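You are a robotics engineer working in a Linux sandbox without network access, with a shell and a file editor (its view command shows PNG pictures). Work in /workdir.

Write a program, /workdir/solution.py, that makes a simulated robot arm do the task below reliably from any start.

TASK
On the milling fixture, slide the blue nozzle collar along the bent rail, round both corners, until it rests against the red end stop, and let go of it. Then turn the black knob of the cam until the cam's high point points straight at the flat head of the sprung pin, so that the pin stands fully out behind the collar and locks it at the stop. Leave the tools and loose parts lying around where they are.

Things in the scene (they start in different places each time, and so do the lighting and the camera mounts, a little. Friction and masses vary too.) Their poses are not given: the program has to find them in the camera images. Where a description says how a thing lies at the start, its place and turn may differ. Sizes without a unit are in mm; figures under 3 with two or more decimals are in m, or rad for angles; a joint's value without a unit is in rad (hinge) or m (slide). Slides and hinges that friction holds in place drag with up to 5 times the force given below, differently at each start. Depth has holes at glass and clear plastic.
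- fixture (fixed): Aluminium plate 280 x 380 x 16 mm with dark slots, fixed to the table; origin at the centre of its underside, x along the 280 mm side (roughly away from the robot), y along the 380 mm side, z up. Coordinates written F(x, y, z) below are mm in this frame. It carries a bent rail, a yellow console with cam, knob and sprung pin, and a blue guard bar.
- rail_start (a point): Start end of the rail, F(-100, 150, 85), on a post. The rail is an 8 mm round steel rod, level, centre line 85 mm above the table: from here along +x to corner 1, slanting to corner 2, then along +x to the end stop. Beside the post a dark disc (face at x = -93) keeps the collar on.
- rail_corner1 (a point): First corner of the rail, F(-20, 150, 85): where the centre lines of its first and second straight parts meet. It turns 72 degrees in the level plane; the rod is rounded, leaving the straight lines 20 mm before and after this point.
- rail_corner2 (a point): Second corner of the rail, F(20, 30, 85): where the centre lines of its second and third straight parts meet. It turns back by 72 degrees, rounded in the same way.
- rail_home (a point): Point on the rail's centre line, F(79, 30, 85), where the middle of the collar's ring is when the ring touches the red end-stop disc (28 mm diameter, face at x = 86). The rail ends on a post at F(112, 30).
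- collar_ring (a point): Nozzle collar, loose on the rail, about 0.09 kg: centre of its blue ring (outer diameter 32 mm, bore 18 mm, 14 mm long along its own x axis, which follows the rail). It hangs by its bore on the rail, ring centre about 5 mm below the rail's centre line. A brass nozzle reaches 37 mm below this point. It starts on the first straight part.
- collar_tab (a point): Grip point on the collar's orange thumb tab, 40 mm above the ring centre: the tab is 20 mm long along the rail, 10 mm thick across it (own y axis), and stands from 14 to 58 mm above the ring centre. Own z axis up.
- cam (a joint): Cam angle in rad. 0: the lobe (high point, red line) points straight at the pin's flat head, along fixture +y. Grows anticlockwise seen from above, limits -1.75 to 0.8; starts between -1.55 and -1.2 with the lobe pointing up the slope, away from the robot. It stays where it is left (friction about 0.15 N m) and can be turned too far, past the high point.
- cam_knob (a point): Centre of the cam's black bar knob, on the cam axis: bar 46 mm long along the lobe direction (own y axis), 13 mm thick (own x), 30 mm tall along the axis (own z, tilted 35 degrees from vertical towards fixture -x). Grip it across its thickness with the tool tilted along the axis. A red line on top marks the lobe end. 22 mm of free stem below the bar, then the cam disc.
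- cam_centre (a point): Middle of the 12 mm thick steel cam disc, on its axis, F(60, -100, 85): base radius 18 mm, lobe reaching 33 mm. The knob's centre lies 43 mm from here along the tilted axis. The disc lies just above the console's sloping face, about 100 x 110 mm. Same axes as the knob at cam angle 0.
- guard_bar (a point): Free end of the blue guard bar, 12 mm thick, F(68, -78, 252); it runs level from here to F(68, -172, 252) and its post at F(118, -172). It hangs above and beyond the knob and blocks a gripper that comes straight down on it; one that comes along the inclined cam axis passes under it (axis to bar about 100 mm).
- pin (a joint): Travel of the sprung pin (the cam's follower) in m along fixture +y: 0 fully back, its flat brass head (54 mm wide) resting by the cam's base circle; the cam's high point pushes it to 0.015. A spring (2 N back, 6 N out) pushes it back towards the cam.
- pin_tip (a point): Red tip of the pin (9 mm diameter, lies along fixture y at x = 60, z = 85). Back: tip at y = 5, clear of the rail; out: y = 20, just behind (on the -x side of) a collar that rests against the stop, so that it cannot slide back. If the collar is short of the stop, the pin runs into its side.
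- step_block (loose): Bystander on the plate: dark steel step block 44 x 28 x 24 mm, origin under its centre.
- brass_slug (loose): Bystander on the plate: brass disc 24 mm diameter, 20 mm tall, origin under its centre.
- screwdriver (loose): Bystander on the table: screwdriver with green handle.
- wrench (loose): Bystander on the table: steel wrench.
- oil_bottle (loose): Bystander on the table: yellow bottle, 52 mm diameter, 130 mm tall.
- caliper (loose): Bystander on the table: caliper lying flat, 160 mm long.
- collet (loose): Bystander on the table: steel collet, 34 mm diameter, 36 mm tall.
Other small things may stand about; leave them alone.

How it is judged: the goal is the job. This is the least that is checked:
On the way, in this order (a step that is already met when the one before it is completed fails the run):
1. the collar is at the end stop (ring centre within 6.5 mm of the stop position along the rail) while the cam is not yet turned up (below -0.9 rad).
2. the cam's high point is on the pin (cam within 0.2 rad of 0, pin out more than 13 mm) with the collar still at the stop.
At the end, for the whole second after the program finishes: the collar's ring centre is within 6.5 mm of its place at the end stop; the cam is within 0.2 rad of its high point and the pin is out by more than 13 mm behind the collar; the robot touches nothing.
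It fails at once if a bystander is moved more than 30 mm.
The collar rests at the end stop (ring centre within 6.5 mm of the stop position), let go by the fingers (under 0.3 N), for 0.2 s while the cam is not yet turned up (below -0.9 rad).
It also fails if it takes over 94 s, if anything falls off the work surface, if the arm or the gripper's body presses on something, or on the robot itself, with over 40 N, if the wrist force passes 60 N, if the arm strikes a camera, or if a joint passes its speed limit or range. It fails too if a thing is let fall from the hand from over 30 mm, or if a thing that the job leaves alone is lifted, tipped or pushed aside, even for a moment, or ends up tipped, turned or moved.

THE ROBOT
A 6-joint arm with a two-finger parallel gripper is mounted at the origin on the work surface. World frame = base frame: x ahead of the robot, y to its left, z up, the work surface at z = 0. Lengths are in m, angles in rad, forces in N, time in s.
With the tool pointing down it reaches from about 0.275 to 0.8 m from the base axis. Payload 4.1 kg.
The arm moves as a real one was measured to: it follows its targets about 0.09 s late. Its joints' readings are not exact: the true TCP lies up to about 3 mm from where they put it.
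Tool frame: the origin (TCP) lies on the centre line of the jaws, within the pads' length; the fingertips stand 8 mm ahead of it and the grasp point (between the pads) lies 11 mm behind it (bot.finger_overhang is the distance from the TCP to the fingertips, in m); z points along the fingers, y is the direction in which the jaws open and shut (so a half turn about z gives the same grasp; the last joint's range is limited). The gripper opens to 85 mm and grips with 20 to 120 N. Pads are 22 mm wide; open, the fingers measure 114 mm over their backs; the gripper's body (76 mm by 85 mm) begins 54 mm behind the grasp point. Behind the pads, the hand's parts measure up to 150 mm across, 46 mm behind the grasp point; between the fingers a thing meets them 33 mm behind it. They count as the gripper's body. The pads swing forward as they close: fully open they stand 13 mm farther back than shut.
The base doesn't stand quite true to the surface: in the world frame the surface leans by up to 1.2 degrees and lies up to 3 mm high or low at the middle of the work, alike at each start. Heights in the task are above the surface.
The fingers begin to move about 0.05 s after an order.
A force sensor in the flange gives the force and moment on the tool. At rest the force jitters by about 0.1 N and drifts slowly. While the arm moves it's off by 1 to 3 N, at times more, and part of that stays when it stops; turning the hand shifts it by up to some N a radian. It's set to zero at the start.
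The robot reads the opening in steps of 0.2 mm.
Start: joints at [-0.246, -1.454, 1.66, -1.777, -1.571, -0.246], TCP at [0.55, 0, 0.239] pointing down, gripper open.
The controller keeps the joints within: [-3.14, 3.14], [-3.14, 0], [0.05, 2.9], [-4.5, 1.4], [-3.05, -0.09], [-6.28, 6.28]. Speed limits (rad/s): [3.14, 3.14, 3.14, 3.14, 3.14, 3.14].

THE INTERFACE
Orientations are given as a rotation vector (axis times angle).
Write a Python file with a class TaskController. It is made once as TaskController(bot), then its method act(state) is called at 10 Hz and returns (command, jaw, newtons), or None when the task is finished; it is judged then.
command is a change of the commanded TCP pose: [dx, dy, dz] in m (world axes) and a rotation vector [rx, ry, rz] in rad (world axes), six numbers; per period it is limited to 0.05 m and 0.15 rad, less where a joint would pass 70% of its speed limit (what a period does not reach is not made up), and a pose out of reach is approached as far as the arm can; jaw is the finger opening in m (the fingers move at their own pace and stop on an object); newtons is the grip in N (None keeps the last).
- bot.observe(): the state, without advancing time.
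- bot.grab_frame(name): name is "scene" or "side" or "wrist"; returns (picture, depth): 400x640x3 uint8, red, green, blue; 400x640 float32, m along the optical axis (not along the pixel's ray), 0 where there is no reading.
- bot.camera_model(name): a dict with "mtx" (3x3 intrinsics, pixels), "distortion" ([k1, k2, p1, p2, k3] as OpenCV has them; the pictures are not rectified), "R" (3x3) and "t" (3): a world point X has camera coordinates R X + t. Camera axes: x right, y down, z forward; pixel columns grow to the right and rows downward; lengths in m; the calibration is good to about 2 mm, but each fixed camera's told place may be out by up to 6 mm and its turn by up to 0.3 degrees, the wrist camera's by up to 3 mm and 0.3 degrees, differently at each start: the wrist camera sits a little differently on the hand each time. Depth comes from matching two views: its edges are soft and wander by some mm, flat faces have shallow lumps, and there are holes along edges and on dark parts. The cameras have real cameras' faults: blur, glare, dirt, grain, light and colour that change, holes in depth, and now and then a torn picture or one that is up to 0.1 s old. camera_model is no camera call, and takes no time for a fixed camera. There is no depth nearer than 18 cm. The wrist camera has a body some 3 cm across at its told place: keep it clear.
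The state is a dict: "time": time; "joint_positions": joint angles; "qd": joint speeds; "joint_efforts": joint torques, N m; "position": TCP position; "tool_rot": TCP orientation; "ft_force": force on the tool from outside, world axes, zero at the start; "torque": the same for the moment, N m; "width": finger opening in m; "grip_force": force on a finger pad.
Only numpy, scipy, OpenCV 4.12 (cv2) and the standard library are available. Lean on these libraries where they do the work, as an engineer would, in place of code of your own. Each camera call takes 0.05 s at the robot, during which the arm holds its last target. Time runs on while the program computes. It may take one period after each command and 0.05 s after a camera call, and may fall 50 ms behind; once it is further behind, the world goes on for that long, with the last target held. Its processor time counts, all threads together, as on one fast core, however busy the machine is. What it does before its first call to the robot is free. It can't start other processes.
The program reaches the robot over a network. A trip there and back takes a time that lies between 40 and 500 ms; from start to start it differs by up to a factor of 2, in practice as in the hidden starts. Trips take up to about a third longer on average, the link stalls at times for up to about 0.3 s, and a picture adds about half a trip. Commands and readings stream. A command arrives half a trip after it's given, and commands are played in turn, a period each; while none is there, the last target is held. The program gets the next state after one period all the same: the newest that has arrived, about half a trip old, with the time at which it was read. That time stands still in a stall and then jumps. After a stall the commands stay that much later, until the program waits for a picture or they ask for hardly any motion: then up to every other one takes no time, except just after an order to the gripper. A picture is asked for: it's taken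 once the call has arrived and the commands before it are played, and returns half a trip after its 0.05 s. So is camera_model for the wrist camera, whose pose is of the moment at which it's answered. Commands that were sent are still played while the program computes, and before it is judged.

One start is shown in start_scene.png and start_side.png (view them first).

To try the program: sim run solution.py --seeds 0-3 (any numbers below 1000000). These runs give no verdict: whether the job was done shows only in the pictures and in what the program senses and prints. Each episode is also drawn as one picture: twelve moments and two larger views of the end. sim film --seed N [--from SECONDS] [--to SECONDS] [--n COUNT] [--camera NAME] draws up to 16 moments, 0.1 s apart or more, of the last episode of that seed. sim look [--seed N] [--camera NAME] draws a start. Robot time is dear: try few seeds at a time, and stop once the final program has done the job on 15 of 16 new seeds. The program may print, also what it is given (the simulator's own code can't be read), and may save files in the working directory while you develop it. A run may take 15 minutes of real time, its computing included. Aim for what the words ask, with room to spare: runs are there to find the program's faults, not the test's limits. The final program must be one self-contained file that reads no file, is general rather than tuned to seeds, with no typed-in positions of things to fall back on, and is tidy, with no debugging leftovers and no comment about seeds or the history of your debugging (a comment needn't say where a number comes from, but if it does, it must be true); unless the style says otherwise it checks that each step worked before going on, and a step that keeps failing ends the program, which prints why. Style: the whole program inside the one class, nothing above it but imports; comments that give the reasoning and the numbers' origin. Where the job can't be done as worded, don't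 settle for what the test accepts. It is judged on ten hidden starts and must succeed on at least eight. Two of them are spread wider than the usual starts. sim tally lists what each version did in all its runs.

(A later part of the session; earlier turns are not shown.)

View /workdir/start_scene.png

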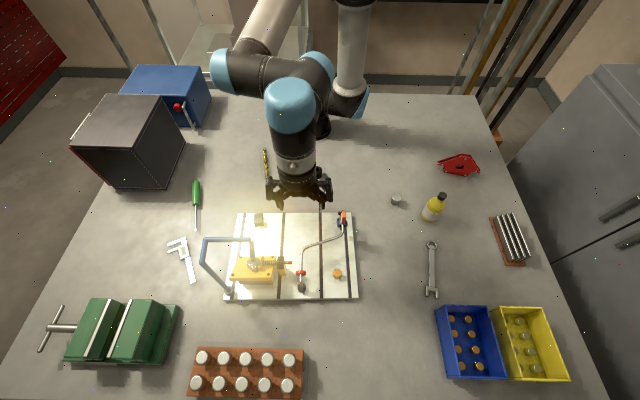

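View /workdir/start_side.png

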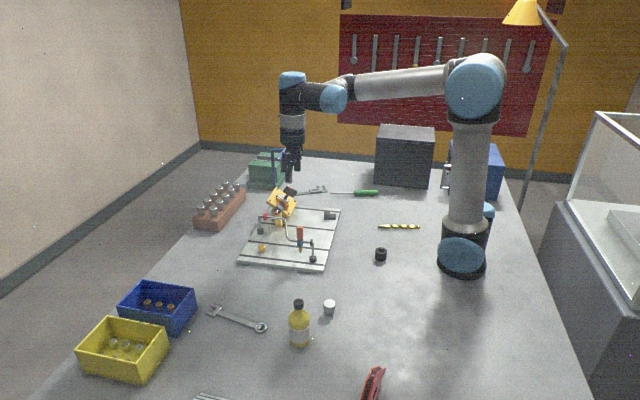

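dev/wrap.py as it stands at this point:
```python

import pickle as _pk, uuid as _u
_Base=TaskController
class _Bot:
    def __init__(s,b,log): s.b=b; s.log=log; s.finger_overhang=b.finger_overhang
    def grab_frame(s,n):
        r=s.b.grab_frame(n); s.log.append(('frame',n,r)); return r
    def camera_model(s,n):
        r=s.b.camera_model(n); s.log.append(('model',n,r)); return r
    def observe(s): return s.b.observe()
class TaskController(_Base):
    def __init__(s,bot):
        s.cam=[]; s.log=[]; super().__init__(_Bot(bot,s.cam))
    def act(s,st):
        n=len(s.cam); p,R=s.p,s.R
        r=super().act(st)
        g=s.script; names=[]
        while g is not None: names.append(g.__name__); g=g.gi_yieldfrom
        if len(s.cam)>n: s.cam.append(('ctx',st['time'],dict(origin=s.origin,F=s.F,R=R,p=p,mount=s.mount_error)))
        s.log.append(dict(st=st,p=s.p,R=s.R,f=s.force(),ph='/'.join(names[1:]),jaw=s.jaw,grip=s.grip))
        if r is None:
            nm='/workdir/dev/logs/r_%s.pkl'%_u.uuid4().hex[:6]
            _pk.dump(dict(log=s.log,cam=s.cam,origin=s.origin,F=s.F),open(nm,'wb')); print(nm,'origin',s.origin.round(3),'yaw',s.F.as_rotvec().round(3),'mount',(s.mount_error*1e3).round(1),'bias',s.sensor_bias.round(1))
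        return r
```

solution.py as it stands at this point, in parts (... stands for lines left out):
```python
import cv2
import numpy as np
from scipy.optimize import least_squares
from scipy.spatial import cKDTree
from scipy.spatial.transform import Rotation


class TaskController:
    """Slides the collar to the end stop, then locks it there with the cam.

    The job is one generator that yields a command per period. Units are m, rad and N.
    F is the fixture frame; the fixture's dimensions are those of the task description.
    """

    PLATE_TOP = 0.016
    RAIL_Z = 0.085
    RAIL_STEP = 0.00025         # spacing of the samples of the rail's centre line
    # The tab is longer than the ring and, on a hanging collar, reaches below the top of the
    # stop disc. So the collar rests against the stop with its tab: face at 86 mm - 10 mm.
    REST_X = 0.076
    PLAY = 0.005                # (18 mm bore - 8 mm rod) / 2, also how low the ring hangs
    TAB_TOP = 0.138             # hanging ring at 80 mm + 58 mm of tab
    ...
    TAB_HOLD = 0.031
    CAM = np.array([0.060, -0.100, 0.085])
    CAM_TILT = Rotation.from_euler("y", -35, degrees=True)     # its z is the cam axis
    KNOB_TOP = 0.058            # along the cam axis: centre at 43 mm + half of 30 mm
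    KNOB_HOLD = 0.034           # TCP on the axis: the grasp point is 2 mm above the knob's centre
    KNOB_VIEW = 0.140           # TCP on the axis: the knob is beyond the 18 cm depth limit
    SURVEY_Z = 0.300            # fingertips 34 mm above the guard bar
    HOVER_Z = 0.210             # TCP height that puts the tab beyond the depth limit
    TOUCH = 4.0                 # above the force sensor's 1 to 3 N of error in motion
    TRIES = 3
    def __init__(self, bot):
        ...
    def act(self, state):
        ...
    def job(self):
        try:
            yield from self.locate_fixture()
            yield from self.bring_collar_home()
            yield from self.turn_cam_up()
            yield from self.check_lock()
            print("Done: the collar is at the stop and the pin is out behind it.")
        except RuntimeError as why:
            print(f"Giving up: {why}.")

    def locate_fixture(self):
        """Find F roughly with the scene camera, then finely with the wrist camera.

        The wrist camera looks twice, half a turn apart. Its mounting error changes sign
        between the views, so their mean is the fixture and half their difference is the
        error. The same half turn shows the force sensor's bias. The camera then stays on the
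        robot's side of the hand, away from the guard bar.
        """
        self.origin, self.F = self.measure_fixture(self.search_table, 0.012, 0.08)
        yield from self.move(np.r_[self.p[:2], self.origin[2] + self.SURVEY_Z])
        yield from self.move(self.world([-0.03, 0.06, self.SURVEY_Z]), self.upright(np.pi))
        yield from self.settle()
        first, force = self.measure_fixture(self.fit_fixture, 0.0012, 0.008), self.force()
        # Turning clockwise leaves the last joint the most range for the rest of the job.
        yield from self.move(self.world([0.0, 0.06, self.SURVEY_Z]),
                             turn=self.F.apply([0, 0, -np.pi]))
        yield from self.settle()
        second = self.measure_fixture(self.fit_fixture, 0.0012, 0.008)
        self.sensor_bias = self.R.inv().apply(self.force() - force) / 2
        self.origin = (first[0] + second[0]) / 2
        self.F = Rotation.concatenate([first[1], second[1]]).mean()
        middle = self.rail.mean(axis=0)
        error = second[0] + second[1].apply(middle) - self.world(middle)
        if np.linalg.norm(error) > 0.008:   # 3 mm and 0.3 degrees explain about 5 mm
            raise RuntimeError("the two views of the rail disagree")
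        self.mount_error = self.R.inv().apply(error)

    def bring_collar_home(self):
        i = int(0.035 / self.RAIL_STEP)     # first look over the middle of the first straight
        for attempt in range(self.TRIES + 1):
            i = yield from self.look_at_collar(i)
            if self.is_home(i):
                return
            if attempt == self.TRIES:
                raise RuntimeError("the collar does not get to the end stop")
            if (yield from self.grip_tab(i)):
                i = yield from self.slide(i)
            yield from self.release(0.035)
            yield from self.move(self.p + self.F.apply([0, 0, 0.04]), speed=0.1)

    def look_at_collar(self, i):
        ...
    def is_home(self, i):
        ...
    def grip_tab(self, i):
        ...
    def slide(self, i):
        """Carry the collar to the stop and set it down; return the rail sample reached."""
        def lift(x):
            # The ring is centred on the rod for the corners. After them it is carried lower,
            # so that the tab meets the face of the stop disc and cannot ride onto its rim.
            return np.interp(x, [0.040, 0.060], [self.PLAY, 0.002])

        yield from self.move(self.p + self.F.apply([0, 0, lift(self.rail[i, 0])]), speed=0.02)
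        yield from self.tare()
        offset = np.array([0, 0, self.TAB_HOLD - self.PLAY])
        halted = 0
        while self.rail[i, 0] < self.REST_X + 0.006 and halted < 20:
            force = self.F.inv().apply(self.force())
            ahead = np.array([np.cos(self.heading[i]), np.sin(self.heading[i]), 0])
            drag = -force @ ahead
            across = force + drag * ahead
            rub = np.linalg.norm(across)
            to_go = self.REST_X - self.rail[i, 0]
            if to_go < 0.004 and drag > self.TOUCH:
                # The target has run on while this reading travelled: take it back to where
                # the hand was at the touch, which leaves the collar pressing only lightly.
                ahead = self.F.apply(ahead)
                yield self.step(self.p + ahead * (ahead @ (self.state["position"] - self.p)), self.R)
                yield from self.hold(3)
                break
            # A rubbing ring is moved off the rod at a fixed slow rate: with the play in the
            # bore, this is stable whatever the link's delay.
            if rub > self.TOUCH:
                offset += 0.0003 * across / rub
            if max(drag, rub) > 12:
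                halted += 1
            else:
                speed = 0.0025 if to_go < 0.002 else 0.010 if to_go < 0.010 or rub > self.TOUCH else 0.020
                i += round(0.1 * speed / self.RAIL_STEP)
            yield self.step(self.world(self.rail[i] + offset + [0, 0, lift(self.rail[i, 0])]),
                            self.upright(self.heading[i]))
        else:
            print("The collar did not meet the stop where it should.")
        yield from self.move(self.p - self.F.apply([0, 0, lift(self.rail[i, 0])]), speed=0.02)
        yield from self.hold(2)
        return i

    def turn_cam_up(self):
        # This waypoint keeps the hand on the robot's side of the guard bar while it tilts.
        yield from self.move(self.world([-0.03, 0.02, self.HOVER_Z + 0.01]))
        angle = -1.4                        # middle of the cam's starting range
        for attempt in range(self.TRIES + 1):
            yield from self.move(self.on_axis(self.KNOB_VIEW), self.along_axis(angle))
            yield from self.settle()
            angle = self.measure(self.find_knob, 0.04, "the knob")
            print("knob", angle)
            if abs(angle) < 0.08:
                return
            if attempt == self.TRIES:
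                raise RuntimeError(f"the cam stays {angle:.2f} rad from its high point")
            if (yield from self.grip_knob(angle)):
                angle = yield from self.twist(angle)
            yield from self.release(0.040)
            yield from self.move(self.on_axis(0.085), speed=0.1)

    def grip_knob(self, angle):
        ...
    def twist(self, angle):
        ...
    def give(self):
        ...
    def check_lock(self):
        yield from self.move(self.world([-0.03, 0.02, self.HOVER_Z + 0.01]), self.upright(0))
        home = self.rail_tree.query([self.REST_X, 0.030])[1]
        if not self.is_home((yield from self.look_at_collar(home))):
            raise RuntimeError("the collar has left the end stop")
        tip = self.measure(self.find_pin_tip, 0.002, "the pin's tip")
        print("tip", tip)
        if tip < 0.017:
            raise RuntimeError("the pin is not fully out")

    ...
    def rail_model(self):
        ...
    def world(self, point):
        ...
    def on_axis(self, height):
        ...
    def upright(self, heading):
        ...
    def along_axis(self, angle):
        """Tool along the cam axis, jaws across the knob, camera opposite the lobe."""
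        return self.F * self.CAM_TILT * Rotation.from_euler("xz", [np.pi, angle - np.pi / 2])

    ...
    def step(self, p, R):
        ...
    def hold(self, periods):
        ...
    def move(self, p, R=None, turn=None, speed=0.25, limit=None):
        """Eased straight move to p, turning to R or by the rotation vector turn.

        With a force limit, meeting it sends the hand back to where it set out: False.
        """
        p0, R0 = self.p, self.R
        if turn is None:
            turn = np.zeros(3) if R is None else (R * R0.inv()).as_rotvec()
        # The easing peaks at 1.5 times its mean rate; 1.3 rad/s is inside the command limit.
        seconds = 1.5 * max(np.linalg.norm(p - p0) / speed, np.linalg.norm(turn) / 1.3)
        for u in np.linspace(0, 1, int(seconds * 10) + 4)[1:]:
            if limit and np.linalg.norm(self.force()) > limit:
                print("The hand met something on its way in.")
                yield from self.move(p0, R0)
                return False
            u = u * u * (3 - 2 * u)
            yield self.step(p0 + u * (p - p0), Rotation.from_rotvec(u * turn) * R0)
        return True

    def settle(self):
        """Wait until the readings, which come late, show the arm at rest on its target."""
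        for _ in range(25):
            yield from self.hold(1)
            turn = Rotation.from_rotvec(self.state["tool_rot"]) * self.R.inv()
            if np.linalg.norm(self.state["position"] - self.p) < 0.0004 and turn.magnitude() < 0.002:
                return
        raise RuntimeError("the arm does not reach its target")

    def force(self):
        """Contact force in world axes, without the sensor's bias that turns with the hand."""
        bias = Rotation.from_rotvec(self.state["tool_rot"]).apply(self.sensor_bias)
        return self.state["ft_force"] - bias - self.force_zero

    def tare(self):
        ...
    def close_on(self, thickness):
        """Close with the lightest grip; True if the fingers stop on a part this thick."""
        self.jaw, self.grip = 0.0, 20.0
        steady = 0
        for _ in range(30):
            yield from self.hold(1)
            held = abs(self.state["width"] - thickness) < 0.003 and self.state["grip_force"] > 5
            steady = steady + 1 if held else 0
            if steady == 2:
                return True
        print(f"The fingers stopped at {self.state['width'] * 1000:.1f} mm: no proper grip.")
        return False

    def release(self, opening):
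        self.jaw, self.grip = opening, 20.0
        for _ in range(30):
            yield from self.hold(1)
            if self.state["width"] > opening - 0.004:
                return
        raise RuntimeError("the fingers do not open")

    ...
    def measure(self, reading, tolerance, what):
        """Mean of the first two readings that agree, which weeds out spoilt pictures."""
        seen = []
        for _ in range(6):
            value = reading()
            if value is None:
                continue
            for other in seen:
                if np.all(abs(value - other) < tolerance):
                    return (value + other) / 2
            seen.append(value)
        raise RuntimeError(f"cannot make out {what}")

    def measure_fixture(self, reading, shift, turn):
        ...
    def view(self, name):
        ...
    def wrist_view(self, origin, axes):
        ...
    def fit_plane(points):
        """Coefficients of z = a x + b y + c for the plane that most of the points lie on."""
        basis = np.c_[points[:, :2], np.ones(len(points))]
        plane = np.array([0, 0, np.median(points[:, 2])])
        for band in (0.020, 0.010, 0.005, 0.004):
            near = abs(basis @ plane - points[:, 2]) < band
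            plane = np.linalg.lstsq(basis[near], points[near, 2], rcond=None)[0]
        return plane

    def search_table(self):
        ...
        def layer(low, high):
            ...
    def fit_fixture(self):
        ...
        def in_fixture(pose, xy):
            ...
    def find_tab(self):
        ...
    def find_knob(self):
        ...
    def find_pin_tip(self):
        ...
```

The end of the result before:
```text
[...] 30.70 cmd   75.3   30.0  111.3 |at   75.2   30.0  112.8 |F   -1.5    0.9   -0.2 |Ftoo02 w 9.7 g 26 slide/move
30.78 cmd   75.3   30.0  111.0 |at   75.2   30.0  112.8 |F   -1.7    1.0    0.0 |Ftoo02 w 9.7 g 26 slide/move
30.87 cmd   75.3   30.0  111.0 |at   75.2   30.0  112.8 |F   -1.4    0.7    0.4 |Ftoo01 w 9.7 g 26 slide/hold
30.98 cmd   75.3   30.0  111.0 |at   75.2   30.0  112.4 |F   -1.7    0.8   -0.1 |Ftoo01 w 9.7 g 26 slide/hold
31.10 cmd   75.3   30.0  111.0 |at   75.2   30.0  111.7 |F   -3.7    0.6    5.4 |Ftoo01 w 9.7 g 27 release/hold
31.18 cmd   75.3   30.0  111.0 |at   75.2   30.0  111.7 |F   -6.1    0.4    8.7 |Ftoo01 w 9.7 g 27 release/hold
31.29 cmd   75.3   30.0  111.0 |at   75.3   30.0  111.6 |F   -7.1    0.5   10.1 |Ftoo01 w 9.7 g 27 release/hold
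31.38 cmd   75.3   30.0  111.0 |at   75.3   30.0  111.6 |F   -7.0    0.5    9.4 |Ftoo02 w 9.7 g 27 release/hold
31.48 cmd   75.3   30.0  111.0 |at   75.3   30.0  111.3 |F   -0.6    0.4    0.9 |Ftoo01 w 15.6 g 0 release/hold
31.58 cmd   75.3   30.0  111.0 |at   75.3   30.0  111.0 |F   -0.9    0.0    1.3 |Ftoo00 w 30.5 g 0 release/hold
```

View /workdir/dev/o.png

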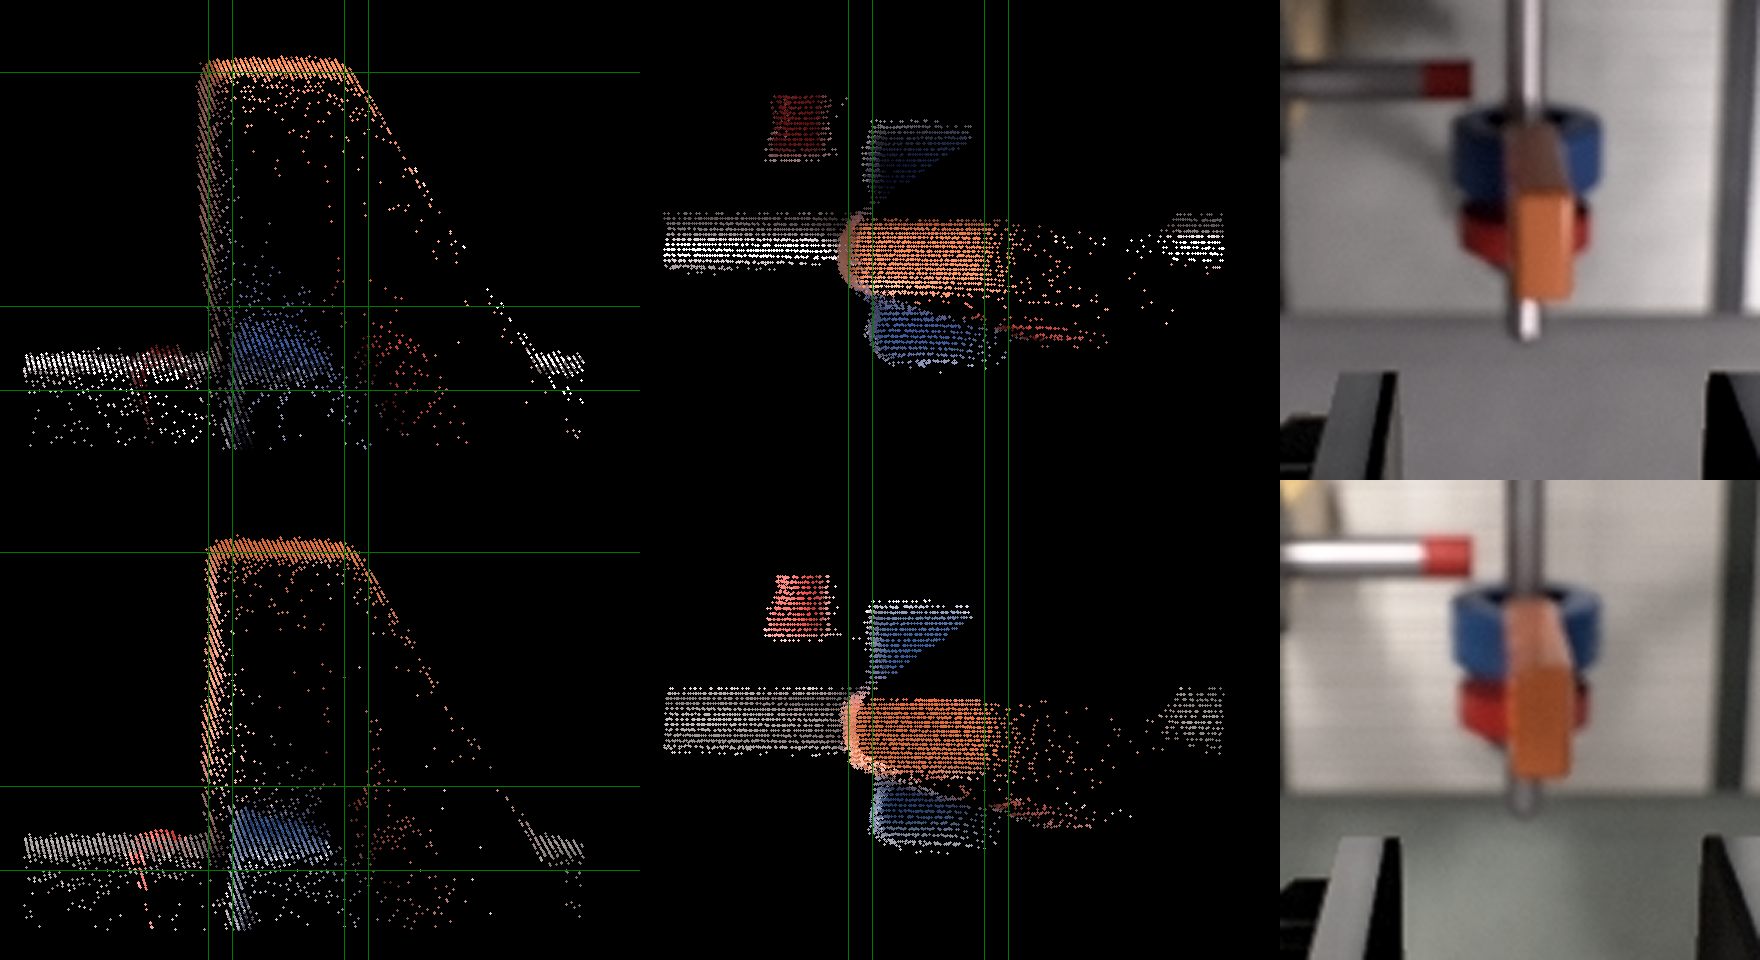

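```bash
cd /workdir; cat > solution.py <<'E'
import cv2
import numpy as np
from scipy.optimize import least_squares
from scipy.spatial import cKDTree
from scipy.spatial.transform import Rotation


class TaskController:
    """Slides the collar to the end stop, then locks it there with the cam.

    The job is one generator that yields a command per period. Units are m, rad and N.
    F is the fixture frame; the dimensions of the parts are those of the task description.
    """

    PLATE_TOP = 0.016
    RAIL_Z = 0.085
    RAIL_STEP = 0.00025     # spacing of the samples of the rail's centre line
    PLAY = 0.005            # (18 mm bore - 8 mm rod) / 2, which is also how low the ring hangs
    # The tab is longer than the ring and, on a hanging collar, reaches below the top of the
    # stop disc. So the collar rests against the stop with its tab: face at 86 mm less 10 mm.
    REST_X = 0.076
    TAB_HOLD = 0.031        # TCP above the ring's centre: the fingertips clear the ring by 7 mm
    CAM = np.array([0.060, -0.100, 0.085])
    CAM_TILT = Rotation.from_euler("y", -35, degrees=True)      # its z is the cam axis
    # Heights along the cam axis, from the middle of the disc:
    KNOB_TOP = 0.058        # knob's centre at 43 mm + half of its 30 mm
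    KNOB_HOLD = 0.034       # TCP, with the grasp point 2 mm above the knob's centre
    KNOB_CLEAR = 0.085      # TCP, with the fingertips 19 mm off the knob
    KNOB_VIEW = 0.140       # TCP, with the knob beyond the camera's 18 cm depth limit
    SURVEY_Z = 0.300        # TCP height with the fingertips 34 mm above the guard bar
    HOVER_Z = 0.210         # TCP height with the tab beyond the depth limit
    TILT_POINT = (-0.030, 0.020, 0.220)     # the hand tilts from here, well off the guard bar
    TOUCH = 4.0             # just above the force sensor's 1 to 3 N of error in motion
    TRIES = 3

    def __init__(self, bot):
        cv2.setNumThreads(1)
        self.bot = bot
        self.rail, self.heading = self.rail_model()
        self.rail_tree = cKDTree(self.rail[:, :2])
        self.rays = {}                      # per camera, the undistorted ray of each pixel
        self.jaw, self.grip = 0.085, 20.0
        self.state = self.script = None
        self.p = self.R = None              # commanded TCP pose
        self.origin = self.F = None         # fixture pose
        self.mount_error = np.zeros(3)      # of the wrist camera, in tool axes
        self.sensor_bias = np.zeros(3)      # of the force sensor, in tool axes
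        self.force_zero = np.zeros(3)

    def act(self, state):
        self.state = state
        if self.script is None:
            self.p = np.array(state["position"])
            self.R = Rotation.from_rotvec(state["tool_rot"])
            self.script = self.job()
        return next(self.script, None)

    # ------------------------------------------------------------------ the job

    def job(self):
        try:
            yield from self.locate_fixture()
            yield from self.bring_collar_home()
            yield from self.turn_cam_up()
            yield from self.check_lock()
            print("Done: the collar is at the stop and the pin is out behind it.")
        except RuntimeError as why:
            print(f"Giving up: {why}.")

    def locate_fixture(self):
        """Find F roughly with the scene camera, then finely with the wrist camera.

        The wrist camera looks twice, half a turn apart. Its mounting error changes sign
        between the views, so their mean is the fixture and half their difference is the
        error. The same half turn shows the force sensor's bias, and it leaves the camera on
        the robot's side of the hand, away from the guard bar.
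        """
        self.origin, self.F = yield from self.measure_pose(self.search_table, 0.012, 0.08)
        yield from self.move(np.r_[self.p[:2], self.origin[2] + self.SURVEY_Z])
        # Both views are over the middle of the rail, which they show clear of the fingers.
        yield from self.move(self.world([-0.03, 0.06, self.SURVEY_Z]), self.upright(np.pi))
        origin_a, axes_a = yield from self.measure_pose(self.fit_fixture, 0.0012, 0.008)
        force_a = self.force()
        # Turning clockwise leaves the last joint the most range for the rest of the job.
        yield from self.move(self.world([0.0, 0.06, self.SURVEY_Z]),
                             turn=self.F.apply([0, 0, -np.pi]))
        origin_b, axes_b = yield from self.measure_pose(self.fit_fixture, 0.0012, 0.008)
        self.sensor_bias = self.R.inv().apply(self.force() - force_a) / 2
        self.origin = (origin_a + origin_b) / 2
        self.F = Rotation.concatenate([axes_a, axes_b]).mean()
        middle = self.rail.mean(axis=0)
        error = origin_b + axes_b.apply(middle) - self.world(middle)
        if np.linalg.norm(error) > 0.008:   # the mount's 3 mm and 0.3 degrees explain 5 mm
            raise RuntimeError("the two views of the rail disagree")
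        self.mount_error = self.R.inv().apply(error)

    def bring_collar_home(self):
        # The collar starts on the first straight: look at it from that straight's far end.
        i = yield from self.look_at_collar(self.sample_at([-0.045, 0.150]))
        for _ in range(self.TRIES):
            if (yield from self.grip_tab(i)):
                i = yield from self.slide(i)
            yield from self.release(0.035)
            yield from self.move(self.p + self.F.apply([0, 0, 0.040]), speed=0.1)
            i = yield from self.look_at_collar(i)
            if self.is_home(i):
                return
        raise RuntimeError("the collar does not get to the end stop")

    def look_at_collar(self, i):
        """Hover over rail sample i; return the sample at which the collar hangs."""
        self.jaw = 0.035
        yield from self.move(self.world(np.r_[self.rail[i, :2], self.HOVER_Z]),
                             self.upright(self.heading[i]))
        along = yield from self.measure(self.find_tab, 0.0015, "the collar")
        return min(round(along / self.RAIL_STEP), len(self.rail) - 1)

    def is_home(self, i):
        return self.rail[i, 0] > self.REST_X - 0.002    # 2 mm for the camera's error

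    def grip_tab(self, i):
        hold = self.rail[i] + [0, 0, self.TAB_HOLD - self.PLAY]
        yield from self.move(self.world(hold + [0, 0, 0.055]), self.upright(self.heading[i]))
        return (yield from self.grip_at(self.world(hold), 0.010))

    def slide(self, i):
        """Carry the collar to the stop and set it down; return the rail sample reached."""
        def lift(i):
            # The ring is centred on the rod for the corners. After them it is carried lower,
            # so that the tab meets the face of the stop disc and cannot ride onto its rim.
            return np.array([0, 0, np.interp(self.rail[i, 0], [0.040, 0.060], [self.PLAY, 0.002])])

        yield from self.move(self.p + self.F.apply(lift(i)), speed=0.02)
        yield from self.tare()
        offset = np.array([0, 0, self.TAB_HOLD - self.PLAY])
        halted = 0
        while self.rail[i, 0] < self.REST_X + 0.006 and halted < 20:
            force = self.force()
            ahead = self.F.apply([np.cos(self.heading[i]), np.sin(self.heading[i]), 0])
            drag = -force @ ahead
            across = self.F.inv().apply(force + drag * ahead)
            rub = np.linalg.norm(across)
            to_go = self.REST_X - self.rail[i, 0]
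            if to_go < 0.004 and drag > self.TOUCH:
                # The target has run on while this reading travelled: take it back to where
                # the hand was at the touch, which leaves the collar pressing only lightly.
                overrun = ahead @ (self.p - self.state["position"])
                yield self.step(self.p - overrun * ahead, self.R)
                yield from self.hold(3)
                break
            # A rubbing ring is moved off the rod at a fixed slow rate. What the link's delay
            # adds to that move is taken up by the play in the bore.
            if rub > self.TOUCH:
                offset += 0.0003 * across / rub
            if max(drag, rub) > 3 * self.TOUCH:
                halted += 1
                speed = 0.0
            elif to_go < 0.002:
                speed = 0.0025      # runs on little more than 1 mm in half a second of delay
            elif to_go < 0.010 or rub > self.TOUCH:
                speed = 0.010
            else:
                speed = 0.020       # turns the hand at 0.7 rad/s in the corners
            i += round(0.1 * speed / self.RAIL_STEP)
            yield self.step(self.world(self.rail[i] + offset + lift(i)),
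                            self.upright(self.heading[i]))
        else:
            print("The collar did not meet the stop where it should.")
        # Stopping 1 mm short keeps the stiff arm from pressing the ring onto the rod.
        yield from self.move(self.p - self.F.apply(lift(i) - [0, 0, 0.001]), speed=0.02)
        yield from self.hold(2)
        return i

    def turn_cam_up(self):
        yield from self.move(self.world(self.TILT_POINT))
        angle = yield from self.look_at_knob(-1.375)    # middle of the cam's starting range
        for _ in range(self.TRIES):
            yield from self.move(self.on_axis(self.KNOB_CLEAR), self.along_axis(angle))
            if (yield from self.grip_at(self.on_axis(self.KNOB_HOLD), 0.013)):
                angle = yield from self.twist(angle)
            yield from self.release(0.040)
            yield from self.move(self.on_axis(self.KNOB_CLEAR), speed=0.1)
            angle = yield from self.look_at_knob(angle)
            if abs(angle) < 0.08:           # well inside the 0.2 rad that locks the collar
                return
        raise RuntimeError(f"the cam stays {angle:.2f} rad from its high point")

    def look_at_knob(self, angle):
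        """Look down the cam axis at a knob expected at this angle; return the angle seen."""
        self.jaw = 0.040
        yield from self.move(self.on_axis(self.KNOB_VIEW), self.along_axis(angle))
        return (yield from self.measure(self.find_knob, 0.04, "the knob"))

    def twist(self, angle):
        """Turn the gripped knob to the high point; return the angle the hand got to."""
        # The hand centres itself on the knob before it grips hard. Up to 0.75 N m of friction
        # over 22 mm wide pads takes 34 N; 80 N covers that and the pin's spring twice over.
        for grip in (20.0, 80.0):
            self.grip = grip
            for _ in range(6):
                yield self.step(self.p + self.give(), self.R)
        for _ in range(80):
            if np.linalg.norm(self.force()) < 20:       # else wait for the hand to give
                angle -= np.clip(angle, -0.04, 0.04)
            yield self.step(self.p + self.give(), self.along_axis(angle))
            if angle == 0:
                break
        yield from self.hold(4)             # the arm follows its target late
        return angle

    def check_lock(self):
        yield from self.move(self.world(self.TILT_POINT), self.upright(0))
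        i = yield from self.look_at_collar(self.sample_at([self.REST_X, 0.030]))
        if not self.is_home(i):
            raise RuntimeError("the collar has left the end stop")
        tip = yield from self.measure(self.find_pin_tip, 0.002, "the pin's tip")
        if tip < 0.0175:                    # y is 5 mm with the pin back and 20 mm with it out
            raise RuntimeError("the pin is not fully out")

    # ------------------------------------------------------------------ geometry

    def rail_model(self):
        """Samples of the rail's centre line in F, start post to stop face, and its headings."""
        bend = np.arctan2(0.120, 0.040)
        arc = bend * 0.020 / np.tan(bend / 2)       # the rounding begins 20 mm before a corner
        ends = np.cumsum([0, 0.060, arc, np.hypot(0.120, 0.040) - 0.040, arc, 0.046])
        along = np.arange(self.RAIL_STEP / 2, ends[-1], self.RAIL_STEP)
        heading = np.interp(along, ends, [0, 0, -bend, -bend, 0, 0])
        steps = self.RAIL_STEP * np.c_[np.cos(heading), np.sin(heading), np.zeros(len(along))]
        return [-0.100, 0.150, self.RAIL_Z] + np.cumsum(steps, axis=0) - steps / 2, heading

    def sample_at(self, xy):
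        return self.rail_tree.query(xy)[1]

    def world(self, point):
        return self.origin + self.F.apply(point)

    def on_axis(self, height):
        return self.world(self.CAM + self.CAM_TILT.apply([0, 0, height]))

    def upright(self, heading):
        """Tool down, jaws across a heading in F, camera (on the tool's +x side) trailing."""
        return self.F * Rotation.from_euler("xz", [np.pi, heading + np.pi])

    def along_axis(self, angle):
        """Tool along the cam axis, jaws across the knob, camera opposite the lobe."""
        return self.F * self.CAM_TILT * Rotation.from_euler("xz", [np.pi, angle - np.pi / 2])

    # ------------------------------------------------------------------ motion and touch

    def step(self, p, R):
        command = np.r_[p - self.p, (R * self.R.inv()).as_rotvec()]
        self.p, self.R = p, R
        return command, self.jaw, self.grip

    def hold(self, periods):
        for _ in range(periods):
            yield self.step(self.p, self.R)

    def move(self, p, R=None, turn=None, speed=0.25, limit=np.inf):
        """Eased straight move to p, turning to R or by the rotation vector turn.

        A force over the limit sends the hand back to where it set out, and returns False.
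        """
        p0, R0 = self.p, self.R
        if turn is None:
            turn = np.zeros(3) if R is None else (R * R0.inv()).as_rotvec()
        # The easing peaks at 1.5 times its mean rate. 1.3 rad/s is inside the limit per
        # period, so no command is cut short and the commanded pose stays known.
        seconds = 1.5 * max(np.linalg.norm(p - p0) / speed, np.linalg.norm(turn) / 1.3)
        for u in np.linspace(0, 1, int(seconds * 10) + 4)[1:]:
            if np.linalg.norm(self.force()) > limit:
                yield from self.move(p0, R0)
                return False
            u = u * u * (3 - 2 * u)
            yield self.step(p0 + u * (p - p0), Rotation.from_rotvec(u * turn) * R0)
        return True

    def settle(self):
        """Wait until the readings, which come late, show the arm on its target."""
        for _ in range(40):
            yield from self.hold(1)
            off = np.linalg.norm(self.state["position"] - self.p)
            turn = (Rotation.from_rotvec(self.state["tool_rot"]) * self.R.inv()).magnitude()
            if off < 0.0005 and turn < 0.002:
                return
        raise RuntimeError("the arm does not reach its target")

    def force(self):
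        """Contact force in world axes, without the sensor's bias that turns with the hand."""
        bias = Rotation.from_rotvec(self.state["tool_rot"]).apply(self.sensor_bias)
        return self.state["ft_force"] - bias - self.force_zero

    def tare(self):
        yield from self.settle()
        yield from self.hold(1)
        self.force_zero = self.force_zero + self.force()

    def give(self):
        """One period's move that yields to the force on the hand.

        Contact measures some 10 N/mm, so 0.005 mm/N takes a twentieth of the force away per
        period: slow enough to be stable with the link's delay.
        """
        force = self.force()
        size = np.linalg.norm(force)
        return force / max(size, 1e-6) * np.clip((size - 3) * 5e-6, 0, 0.0002)

    def grip_at(self, p, thickness):
        """Go in to p and grip lightly; True if the fingers stop on a part this thick."""
        yield from self.tare()
        if not (yield from self.move(p, speed=0.05, limit=3 * self.TOUCH)):
            print("The hand met something on its way in.")
            return False
        self.jaw, self.grip = 0.0, 20.0
        steady = 0
        for _ in range(30):
            yield from self.hold(1)
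            held = abs(self.state["width"] - thickness) < 0.003 and self.state["grip_force"] > 5
            steady = steady + 1 if held else 0
            if steady == 2:
                return True
        print(f"The fingers stopped at {self.state['width'] * 1000:.1f} mm: no proper grip.")
        return False

    def release(self, opening):
        self.jaw, self.grip = opening, 20.0
        for _ in range(30):
            yield from self.hold(1)
            if self.state["width"] > opening - 0.004:
                return
        raise RuntimeError("the fingers do not open")

    # ------------------------------------------------------------------ seeing

    def measure(self, reading, tolerance, what):
        """Mean of the first two readings that agree, which weeds out spoilt pictures."""
        seen = []
        for viewpoint in range(self.TRIES):
            if viewpoint:
                # Glare and dirt move with the viewpoint. Up and towards the robot is free.
                yield from self.move(self.p + [-0.012, 0.008, 0.012])
            yield from self.settle()
            for _ in range(4):
                value = reading()
                if value is None:
                    continue
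                for other in seen:
                    if np.all(abs(value - other) < tolerance):
                        return (value + other) / 2
                seen.append(value)
        raise RuntimeError(f"cannot make out {what}")

    def measure_pose(self, reading, shift, turn):
        pose = yield from self.measure(reading, np.repeat([shift, turn], 3), "the fixture")
        return pose[:3], Rotation.from_rotvec(pose[3:])

    def view(self, name, origin, axes):
        """Per pixel the colour, the point (NaN without depth) and the ray; and the camera's
        centre. All in the frame given by origin and axes."""
        picture, depth = self.bot.grab_frame(name)
        model = self.bot.camera_model(name)
        if name not in self.rays:
            rows, columns = np.indices(depth.shape, dtype=np.float32)
            pixels = np.dstack([columns, rows]).reshape(-1, 1, 2)
            xy = cv2.undistortPoints(pixels, model["mtx"], model["distortion"])[:, 0]
            self.rays[name] = np.c_[xy, np.ones(len(xy))]
        eye = -model["t"] @ model["R"]
        if name == "wrist":
            eye = eye - self.R.apply(self.mount_error)
        eye = axes.inv().apply(eye - origin)
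        rays = self.rays[name] @ (model["R"] @ axes.as_matrix())
        points = eye + rays * np.where(depth > 0, depth, np.nan).reshape(-1, 1)
        return picture.reshape(-1, 3), points, rays, eye

    @staticmethod
    def cast(eye, rays, z):
        """x and y at which the rays cross the level z."""
        return eye[:2] + rays[:, :2] * (z - eye[2]) / rays[:, 2:]

    @staticmethod
    def is_red(colour):
        """Ratios hold in any brightness; the blue test keeps out brass, yellow and orange."""
        red, green, blue = colour.T.astype(float)
        return (red > 1.5 * green + 8) & (blue > 0.6 * green)

    @staticmethod
    def fit_plane(points):
        """Coefficients of z = a x + b y + c for the plane that most of the points lie on."""
        basis = np.c_[points[:, :2], np.ones(len(points))]
        plane = np.array([0, 0, np.median(points[:, 2])])
        for band in (0.020, 0.010, 0.005, 0.004):
            near = abs(basis @ plane - points[:, 2]) < band
            plane = np.linalg.lstsq(basis[near], points[near, 2], rcond=None)[0]
        return plane

    def search_table(self):
        """Rough fixture pose: match the plate's rim, the rail and the guard bar, each at its
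        own height above the table, to the scene camera's depth."""
        _, points, _, _ = self.view("scene", np.zeros(3), Rotation.identity())
        cell, cells, corner = 0.005, 200, np.array([0.1, -0.5])     # the square metre ahead
        bounds = np.c_[corner, corner + cell * cells]
        points = points[np.all((points[:, :2] > corner) & (points[:, :2] < bounds[:, 1]), axis=1)]
        low = points[abs(points[:, 2]) < 0.03]
        if len(low) < 2000:
            return None
        table = self.fit_plane(low[::5])
        height = points[:, 2] - points[:, :2] @ table[:2] - table[2]

        def layer(bottom, top):
            x, y = points[(height > bottom) & (height < top), :2].T
            return (np.histogram2d(x, y, cells, bounds)[0] > 0).astype(np.float32)

        maps = np.dstack([layer(0.009, 0.025) - layer(-0.020, 0.007),
                          layer(0.060, 0.110), layer(0.225, 0.275)])
        size = 105                                  # cells: spans the plate's diagonal and rim
        grid = (np.indices((size, size)).reshape(2, -1).T - size // 2) * cell
        matches = []
        for yaw in np.radians(np.arange(-60, 61, 3)):
            xy = grid @ Rotation.from_euler("z", yaw).as_matrix()[:2, :2]
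            outside = np.max(abs(xy) - [0.140, 0.190], axis=1)
            rim = -np.sign(outside) * (abs(outside) < 0.025)
            rod = np.isfinite(self.rail_tree.query(xy, distance_upper_bound=0.008)[0])
            bar = np.all(abs(xy - [0.068, -0.125]) < [0.010, 0.047], axis=1)
            template = np.c_[rim / abs(rim).sum(), 0.3 * rod / rod.sum(), 0.2 * bar / bar.sum()]
            template = template.reshape(size, size, 3).astype(np.float32)
            _, score, _, (j, i) = cv2.minMaxLoc(cv2.matchTemplate(maps, template, cv2.TM_CCORR))
            matches.append((score, *(corner + (np.array([i, j]) + size / 2) * cell), yaw))
        score, x, y, yaw = max(matches)
        if score < 0.5:                             # the fixture scores about 1
            return None
        axes = Rotation.from_rotvec([table[1], -table[0], 0]) * Rotation.from_euler("z", yaw)
        return np.r_[x, y, table @ [x, y, 1], axes.as_rotvec()]

    def fit_fixture(self):
        """Fine fixture pose: height and lean from the plate, place and turn from the rail."""
        _, points, _, eye = self.view("wrist", self.origin, self.F)
        plate = points[np.all(abs(points) < [0.130, 0.180, 0.050], axis=1)]
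        if len(plate) < 5000:
            return None
        plane = self.fit_plane(plate[::3])
        lean = Rotation.from_rotvec([plane[1], -plane[0], 0])
        base = np.array([0, 0, plane[2] - self.PLATE_TOP])
        points, eye = lean.inv().apply(points - base), lean.inv().apply(eye - base)

        # Depth only picks out the rod's upper side. Those pixels' rays, cast onto the level
        # of the centre line, lie evenly about it from whatever side the rod is seen.
        rod = points[np.all(abs(points - [0, 0.090, 0.087]) < [0.100, 0.090, 0.006], axis=1)]
        rod = self.cast(eye, rod - eye, self.RAIL_Z)
        # The collar, found by its tab, would pull the fit aside.
        tab = points[np.all(abs(points - [-0.060, 0.150, 0.120]) < [0.060, 0.030, 0.015], axis=1)]
        if len(tab) > 20:
            rod = rod[np.linalg.norm(rod - np.median(tab[:, :2], axis=0), axis=1) > 0.022]
        normals = np.c_[-np.sin(self.heading), np.cos(self.heading)]

        def in_fixture(pose, xy):
            return (xy - pose[:2]) @ Rotation.from_euler("z", pose[2]).as_matrix()[:2, :2]

        def misfit(pose, xy, i):
            return np.sum((in_fixture(pose, xy) - self.rail[i, :2]) * normals[i], axis=1)

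        pose = np.zeros(3)
        for gate in (0.020, 0.015, 0.010, 0.007, 0.007, 0.007):
            xy = in_fixture(pose, rod)
            distance, i = self.rail_tree.query(xy)
            on = (distance < gate) & (xy[:, 0] > -0.080) & (xy[:, 0] < 0.075)   # not the discs
            if on.sum() < 500:
                return None
            fit = least_squares(misfit, pose, args=(rod[on], i[on]))
            pose = fit.x
        if fit.fun.std() > 0.0028:                  # the rod's own 8 mm width gives 2.3 mm
            return None
        axes = self.F * lean * Rotation.from_euler("z", pose[2])
        return np.r_[self.world(base + lean.apply([pose[0], pose[1], 0])), axes.as_rotvec()]

    def find_tab(self):
        """The collar's distance along the rail. The trailing camera sees the tab's rear face,
        10 mm behind its centre; a face keeps its place where edges blur or depth has holes."""
        _, points, _, _ = self.view("wrist", self.origin, self.F)
        # Above the ring and the stop disc (99 mm), below the top of the tab (138 mm).
        distance, i = self.rail_tree.query(points[abs(points[:, 2] - 0.118) < 0.013, :2])
        along = i[distance < 0.012] * self.RAIL_STEP
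        if len(along) < 40:
            return None
        # Blurred edges leave stray points, all of them beyond the face.
        face = along[along < np.percentile(along, 10) + 0.004]
        return np.median(face) + 0.010

    def find_knob(self):
        """The cam's angle, from the long axis of the knob's top face."""
        colour, points, rays, eye = self.view("wrist", self.world(self.CAM), self.F * self.CAM_TILT)
        xy = self.cast(eye, rays, self.KNOB_TOP)
        near = np.linalg.norm(xy, axis=1) < 0.030
        xy, z, colour = xy[near], points[near, 2], colour[near]
        top = abs(z - self.KNOB_TOP) < 0.010
        if top.any():
            top &= abs(z - np.median(z[top])) < 0.003
        # Where the black knob gives no depth, its red line still shows the direction.
        top |= np.isnan(z) & self.is_red(colour)
        if top.sum() < 120:
            return None
        spread, axes = np.linalg.eigh(np.cov(xy[top].T))
        if spread[1] < 5 * spread[0]:               # a 46 x 13 mm bar gives 12 to 1
            return None
        # The cam's range, -1.75 to 0.8, is under half a turn, so the bar's line settles it.
        return (np.arctan2(-axes[0, 1], axes[1, 1]) + 2.05) % np.pi - 2.05

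    def find_pin_tip(self):
        """y in F of the end of the pin's red tip."""
        colour, _, rays, eye = self.view("wrist", self.origin, self.F)
        xy = self.cast(eye, rays, self.RAIL_Z)
        tip = np.all(abs(xy - [0.060, 0.010]) < [0.006, 0.016], axis=1) & self.is_red(colour)
        return np.percentile(xy[tip, 1], 98) if tip.sum() > 20 else None
E
python3 - <<'E'
s=open('/workdir/dev/wrap.py').read()
s=s.replace("    def act(s,st):","""    def measure(s,reading,tol,what):
        vals=[]
        def r():
            v=reading(); vals.append(v); return v
        out=yield from super().measure(r,tol,what)
        f=lambda v:None if v is None else np.round(np.asarray(v)*1e3,1).tolist()
        if what=='the collar': print('%.1f'%s.state['time'],what,[None if v is None else round(s.rail[min(round(v/s.RAIL_STEP),len(s.rail)-1),0]*1e3,1).item() for v in vals])
        elif what!='the fixture' or len(vals)>2: print('%.1f'%s.state['time'],what,[f(v) for v in vals])
        return out
    def act(s,st):""")
s=s.replace("        if r is None:\n","""        if r is None:
            pk={}
            for l in s.log:
                for k in('grip_at','slide','twist','release'):
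                    if k in l['ph'] and 'tare' not in l['ph']: pk[k]=max(pk.get(k,0),round(float(np.linalg.norm(l['f'])),1))
            mid=[np.linalg.norm(l['f']) for l in s.log if l['ph'].endswith('slide') and s.F.inv().apply(l['p']-s.origin)[0]<.07]
            q=np.array([l['st']['joint_positions'] for l in s.log]); print('peaks',pk,'on rail %.1f'%max(mid+[0]),'qmin',q.min(0).round(2),'qmax',q.max(0).round(2))
""")
open('/workdir/dev/wrap.py','w').write(s)
E
awk 'length>100' solution.py; cat solution.py dev/wrap.py > dev/run.py; sim run dev/run.py --seeds 10-13
```

```text
seed 10: ran (57.02 s, 1.62 s of it while the program computed)
  peaks (forces smoothed over 0.04 s; joint_speed as a share of its limit): {'wrist_N': 12.98, 'joint_speed': 0.4}
  printed:
    11.3 the collar [-63.1, -62.9]
    32.6 the collar [77.1, 76.8]
    36.0 the knob [-1509.9, -1500.0]
    48.3 the knob [-24.8, -27.2]
    53.1 the collar [76.8, 77.1]
    54.3 the pin's tip [19.5, 19.5]
    Done: the collar is at the stop and the pin is out behind it.
    peaks {'grip_at': 2.1, 'slide': 13.2, 'release': 6.1, 'twist': 6.7} on rail 1.8 qmin [-0.8  -1.58  1.38 -2.92 -1.61 -0.25] qmax [-0.2  -1.1   2.16 -1.59 -1.21  4.3 ]
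    /workdir/dev/logs/r_c6e324.pkl origin [ 0.566 -0.124 -0.001] yaw [ 0.012  0.011 -0.143] mount [-1.1 -2.7 -0. ] bias [-3.  -1.   0.1]
seed 11: ran (60.98 s, 1.52 s of it while the program computed)
  peaks (forces smoothed over 0.04 s; joint_speed as a share of its limit): {'wrist_N': 9.97, 'joint_speed': 0.45}
  printed:
    12.7 the collar [-74.4, -74.9]
    35.2 the collar [76.1, 76.3]
    39.0 the knob [-1328.2, -1330.1]
    51.5 the knob [-9.7, -21.6]
    56.5 the collar [76.1, 75.8]
    58.0 the pin's tip [18.6, 18.6]
    Done: the collar is at the stop and the pin is out behind it.
    peaks {'grip_at': 8.5, 'slide': 11.0, 'release': 10.1, 'twist': 10.8} on rail 1.3 qmin [-0.3  -1.74  1.43 -3.06 -1.73 -0.25] qmax [ 0.23 -1.15  2.33 -1.61 -1.5   4.73]
    /workdir/dev/logs/r_486a06.pkl origin [0.547 0.097 0.003] yaw [ 0.009  0.011 -0.193] mount [-1.9  1.6 -0.2] bias [-0.2  3.3  0.1]
seed 12: ran (58.72 s, 1.33 s of it while the program computed)
  peaks (forces smoothed over 0.04 s; joint_speed as a share of its limit): {'wrist_N': 12.75, 'joint_speed': 0.4}
  printed:
    11.8 the collar [-48.4, -48.6]
    32.8 the collar [76.6, 76.8]
    36.6 the knob [-1474.4, -1475.9]
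    49.7 the knob [-22.6, -18.9]
    54.4 the collar [77.3, 77.1]
    55.8 the pin's tip [19.5, 19.5]
    Done: the collar is at the stop and the pin is out behind it.
    peaks {'grip_at': 4.1, 'slide': 14.3, 'release': 4.5, 'twist': 16.6} on rail 1.4 qmin [-0.76 -1.59  1.37 -2.93 -1.61 -0.25] qmax [-0.16 -1.1   2.17 -1.6  -1.23  4.32]
    /workdir/dev/logs/r_7682a9.pkl origin [ 0.571 -0.102  0.001] yaw [ 0.011  0.011 -0.129] mount [ 1.2 -0.7  0. ] bias [-2.1  0.3  0.1]
seed 13: ran (57.6 s, 2.02 s of it while the program computed)
  peaks (forces smoothed over 0.04 s; joint_speed as a share of its limit): {'wrist_N': 11.64, 'joint_speed': 0.42}
  printed:
    11.8 the collar [-78.1, -78.4]
    33.8 the collar [77.1, 77.1]
    37.1 the knob [-1281.5, -1285.7]
    49.1 the knob [-17.4, -27.2]
    53.7 the collar [76.8, 76.8]
    54.8 the pin's tip [19.5, 19.5]
    Done: the collar is at the stop and the pin is out behind it.
    peaks {'grip_at': 6.4, 'slide': 10.8, 'release': 3.5, 'twist': 16.8} on rail 1.1 qmin [-0.45 -1.85  1.52 -3.05 -1.68 -0.25] qmax [ 0.2  -1.24  2.4  -1.62 -1.37  4.61]
    /workdir/dev/logs/r_a561e8.pkl origin [0.508 0.075 0.002] yaw [ 0.01   0.01  -0.099] mount [ 0.9  2.  -0.1] bias [-4.2 -0.6 -0.1]
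seed 10 drawn, picture: /workdir/pics/film_14_10.png
seed 11 drawn, picture: /workdir/pics/film_14_11.png
seed 12 drawn, picture: /workdir/pics/film_14_12.png
seed 13 drawn, picture: /workdir/pics/film_14_13.png
4 run
```

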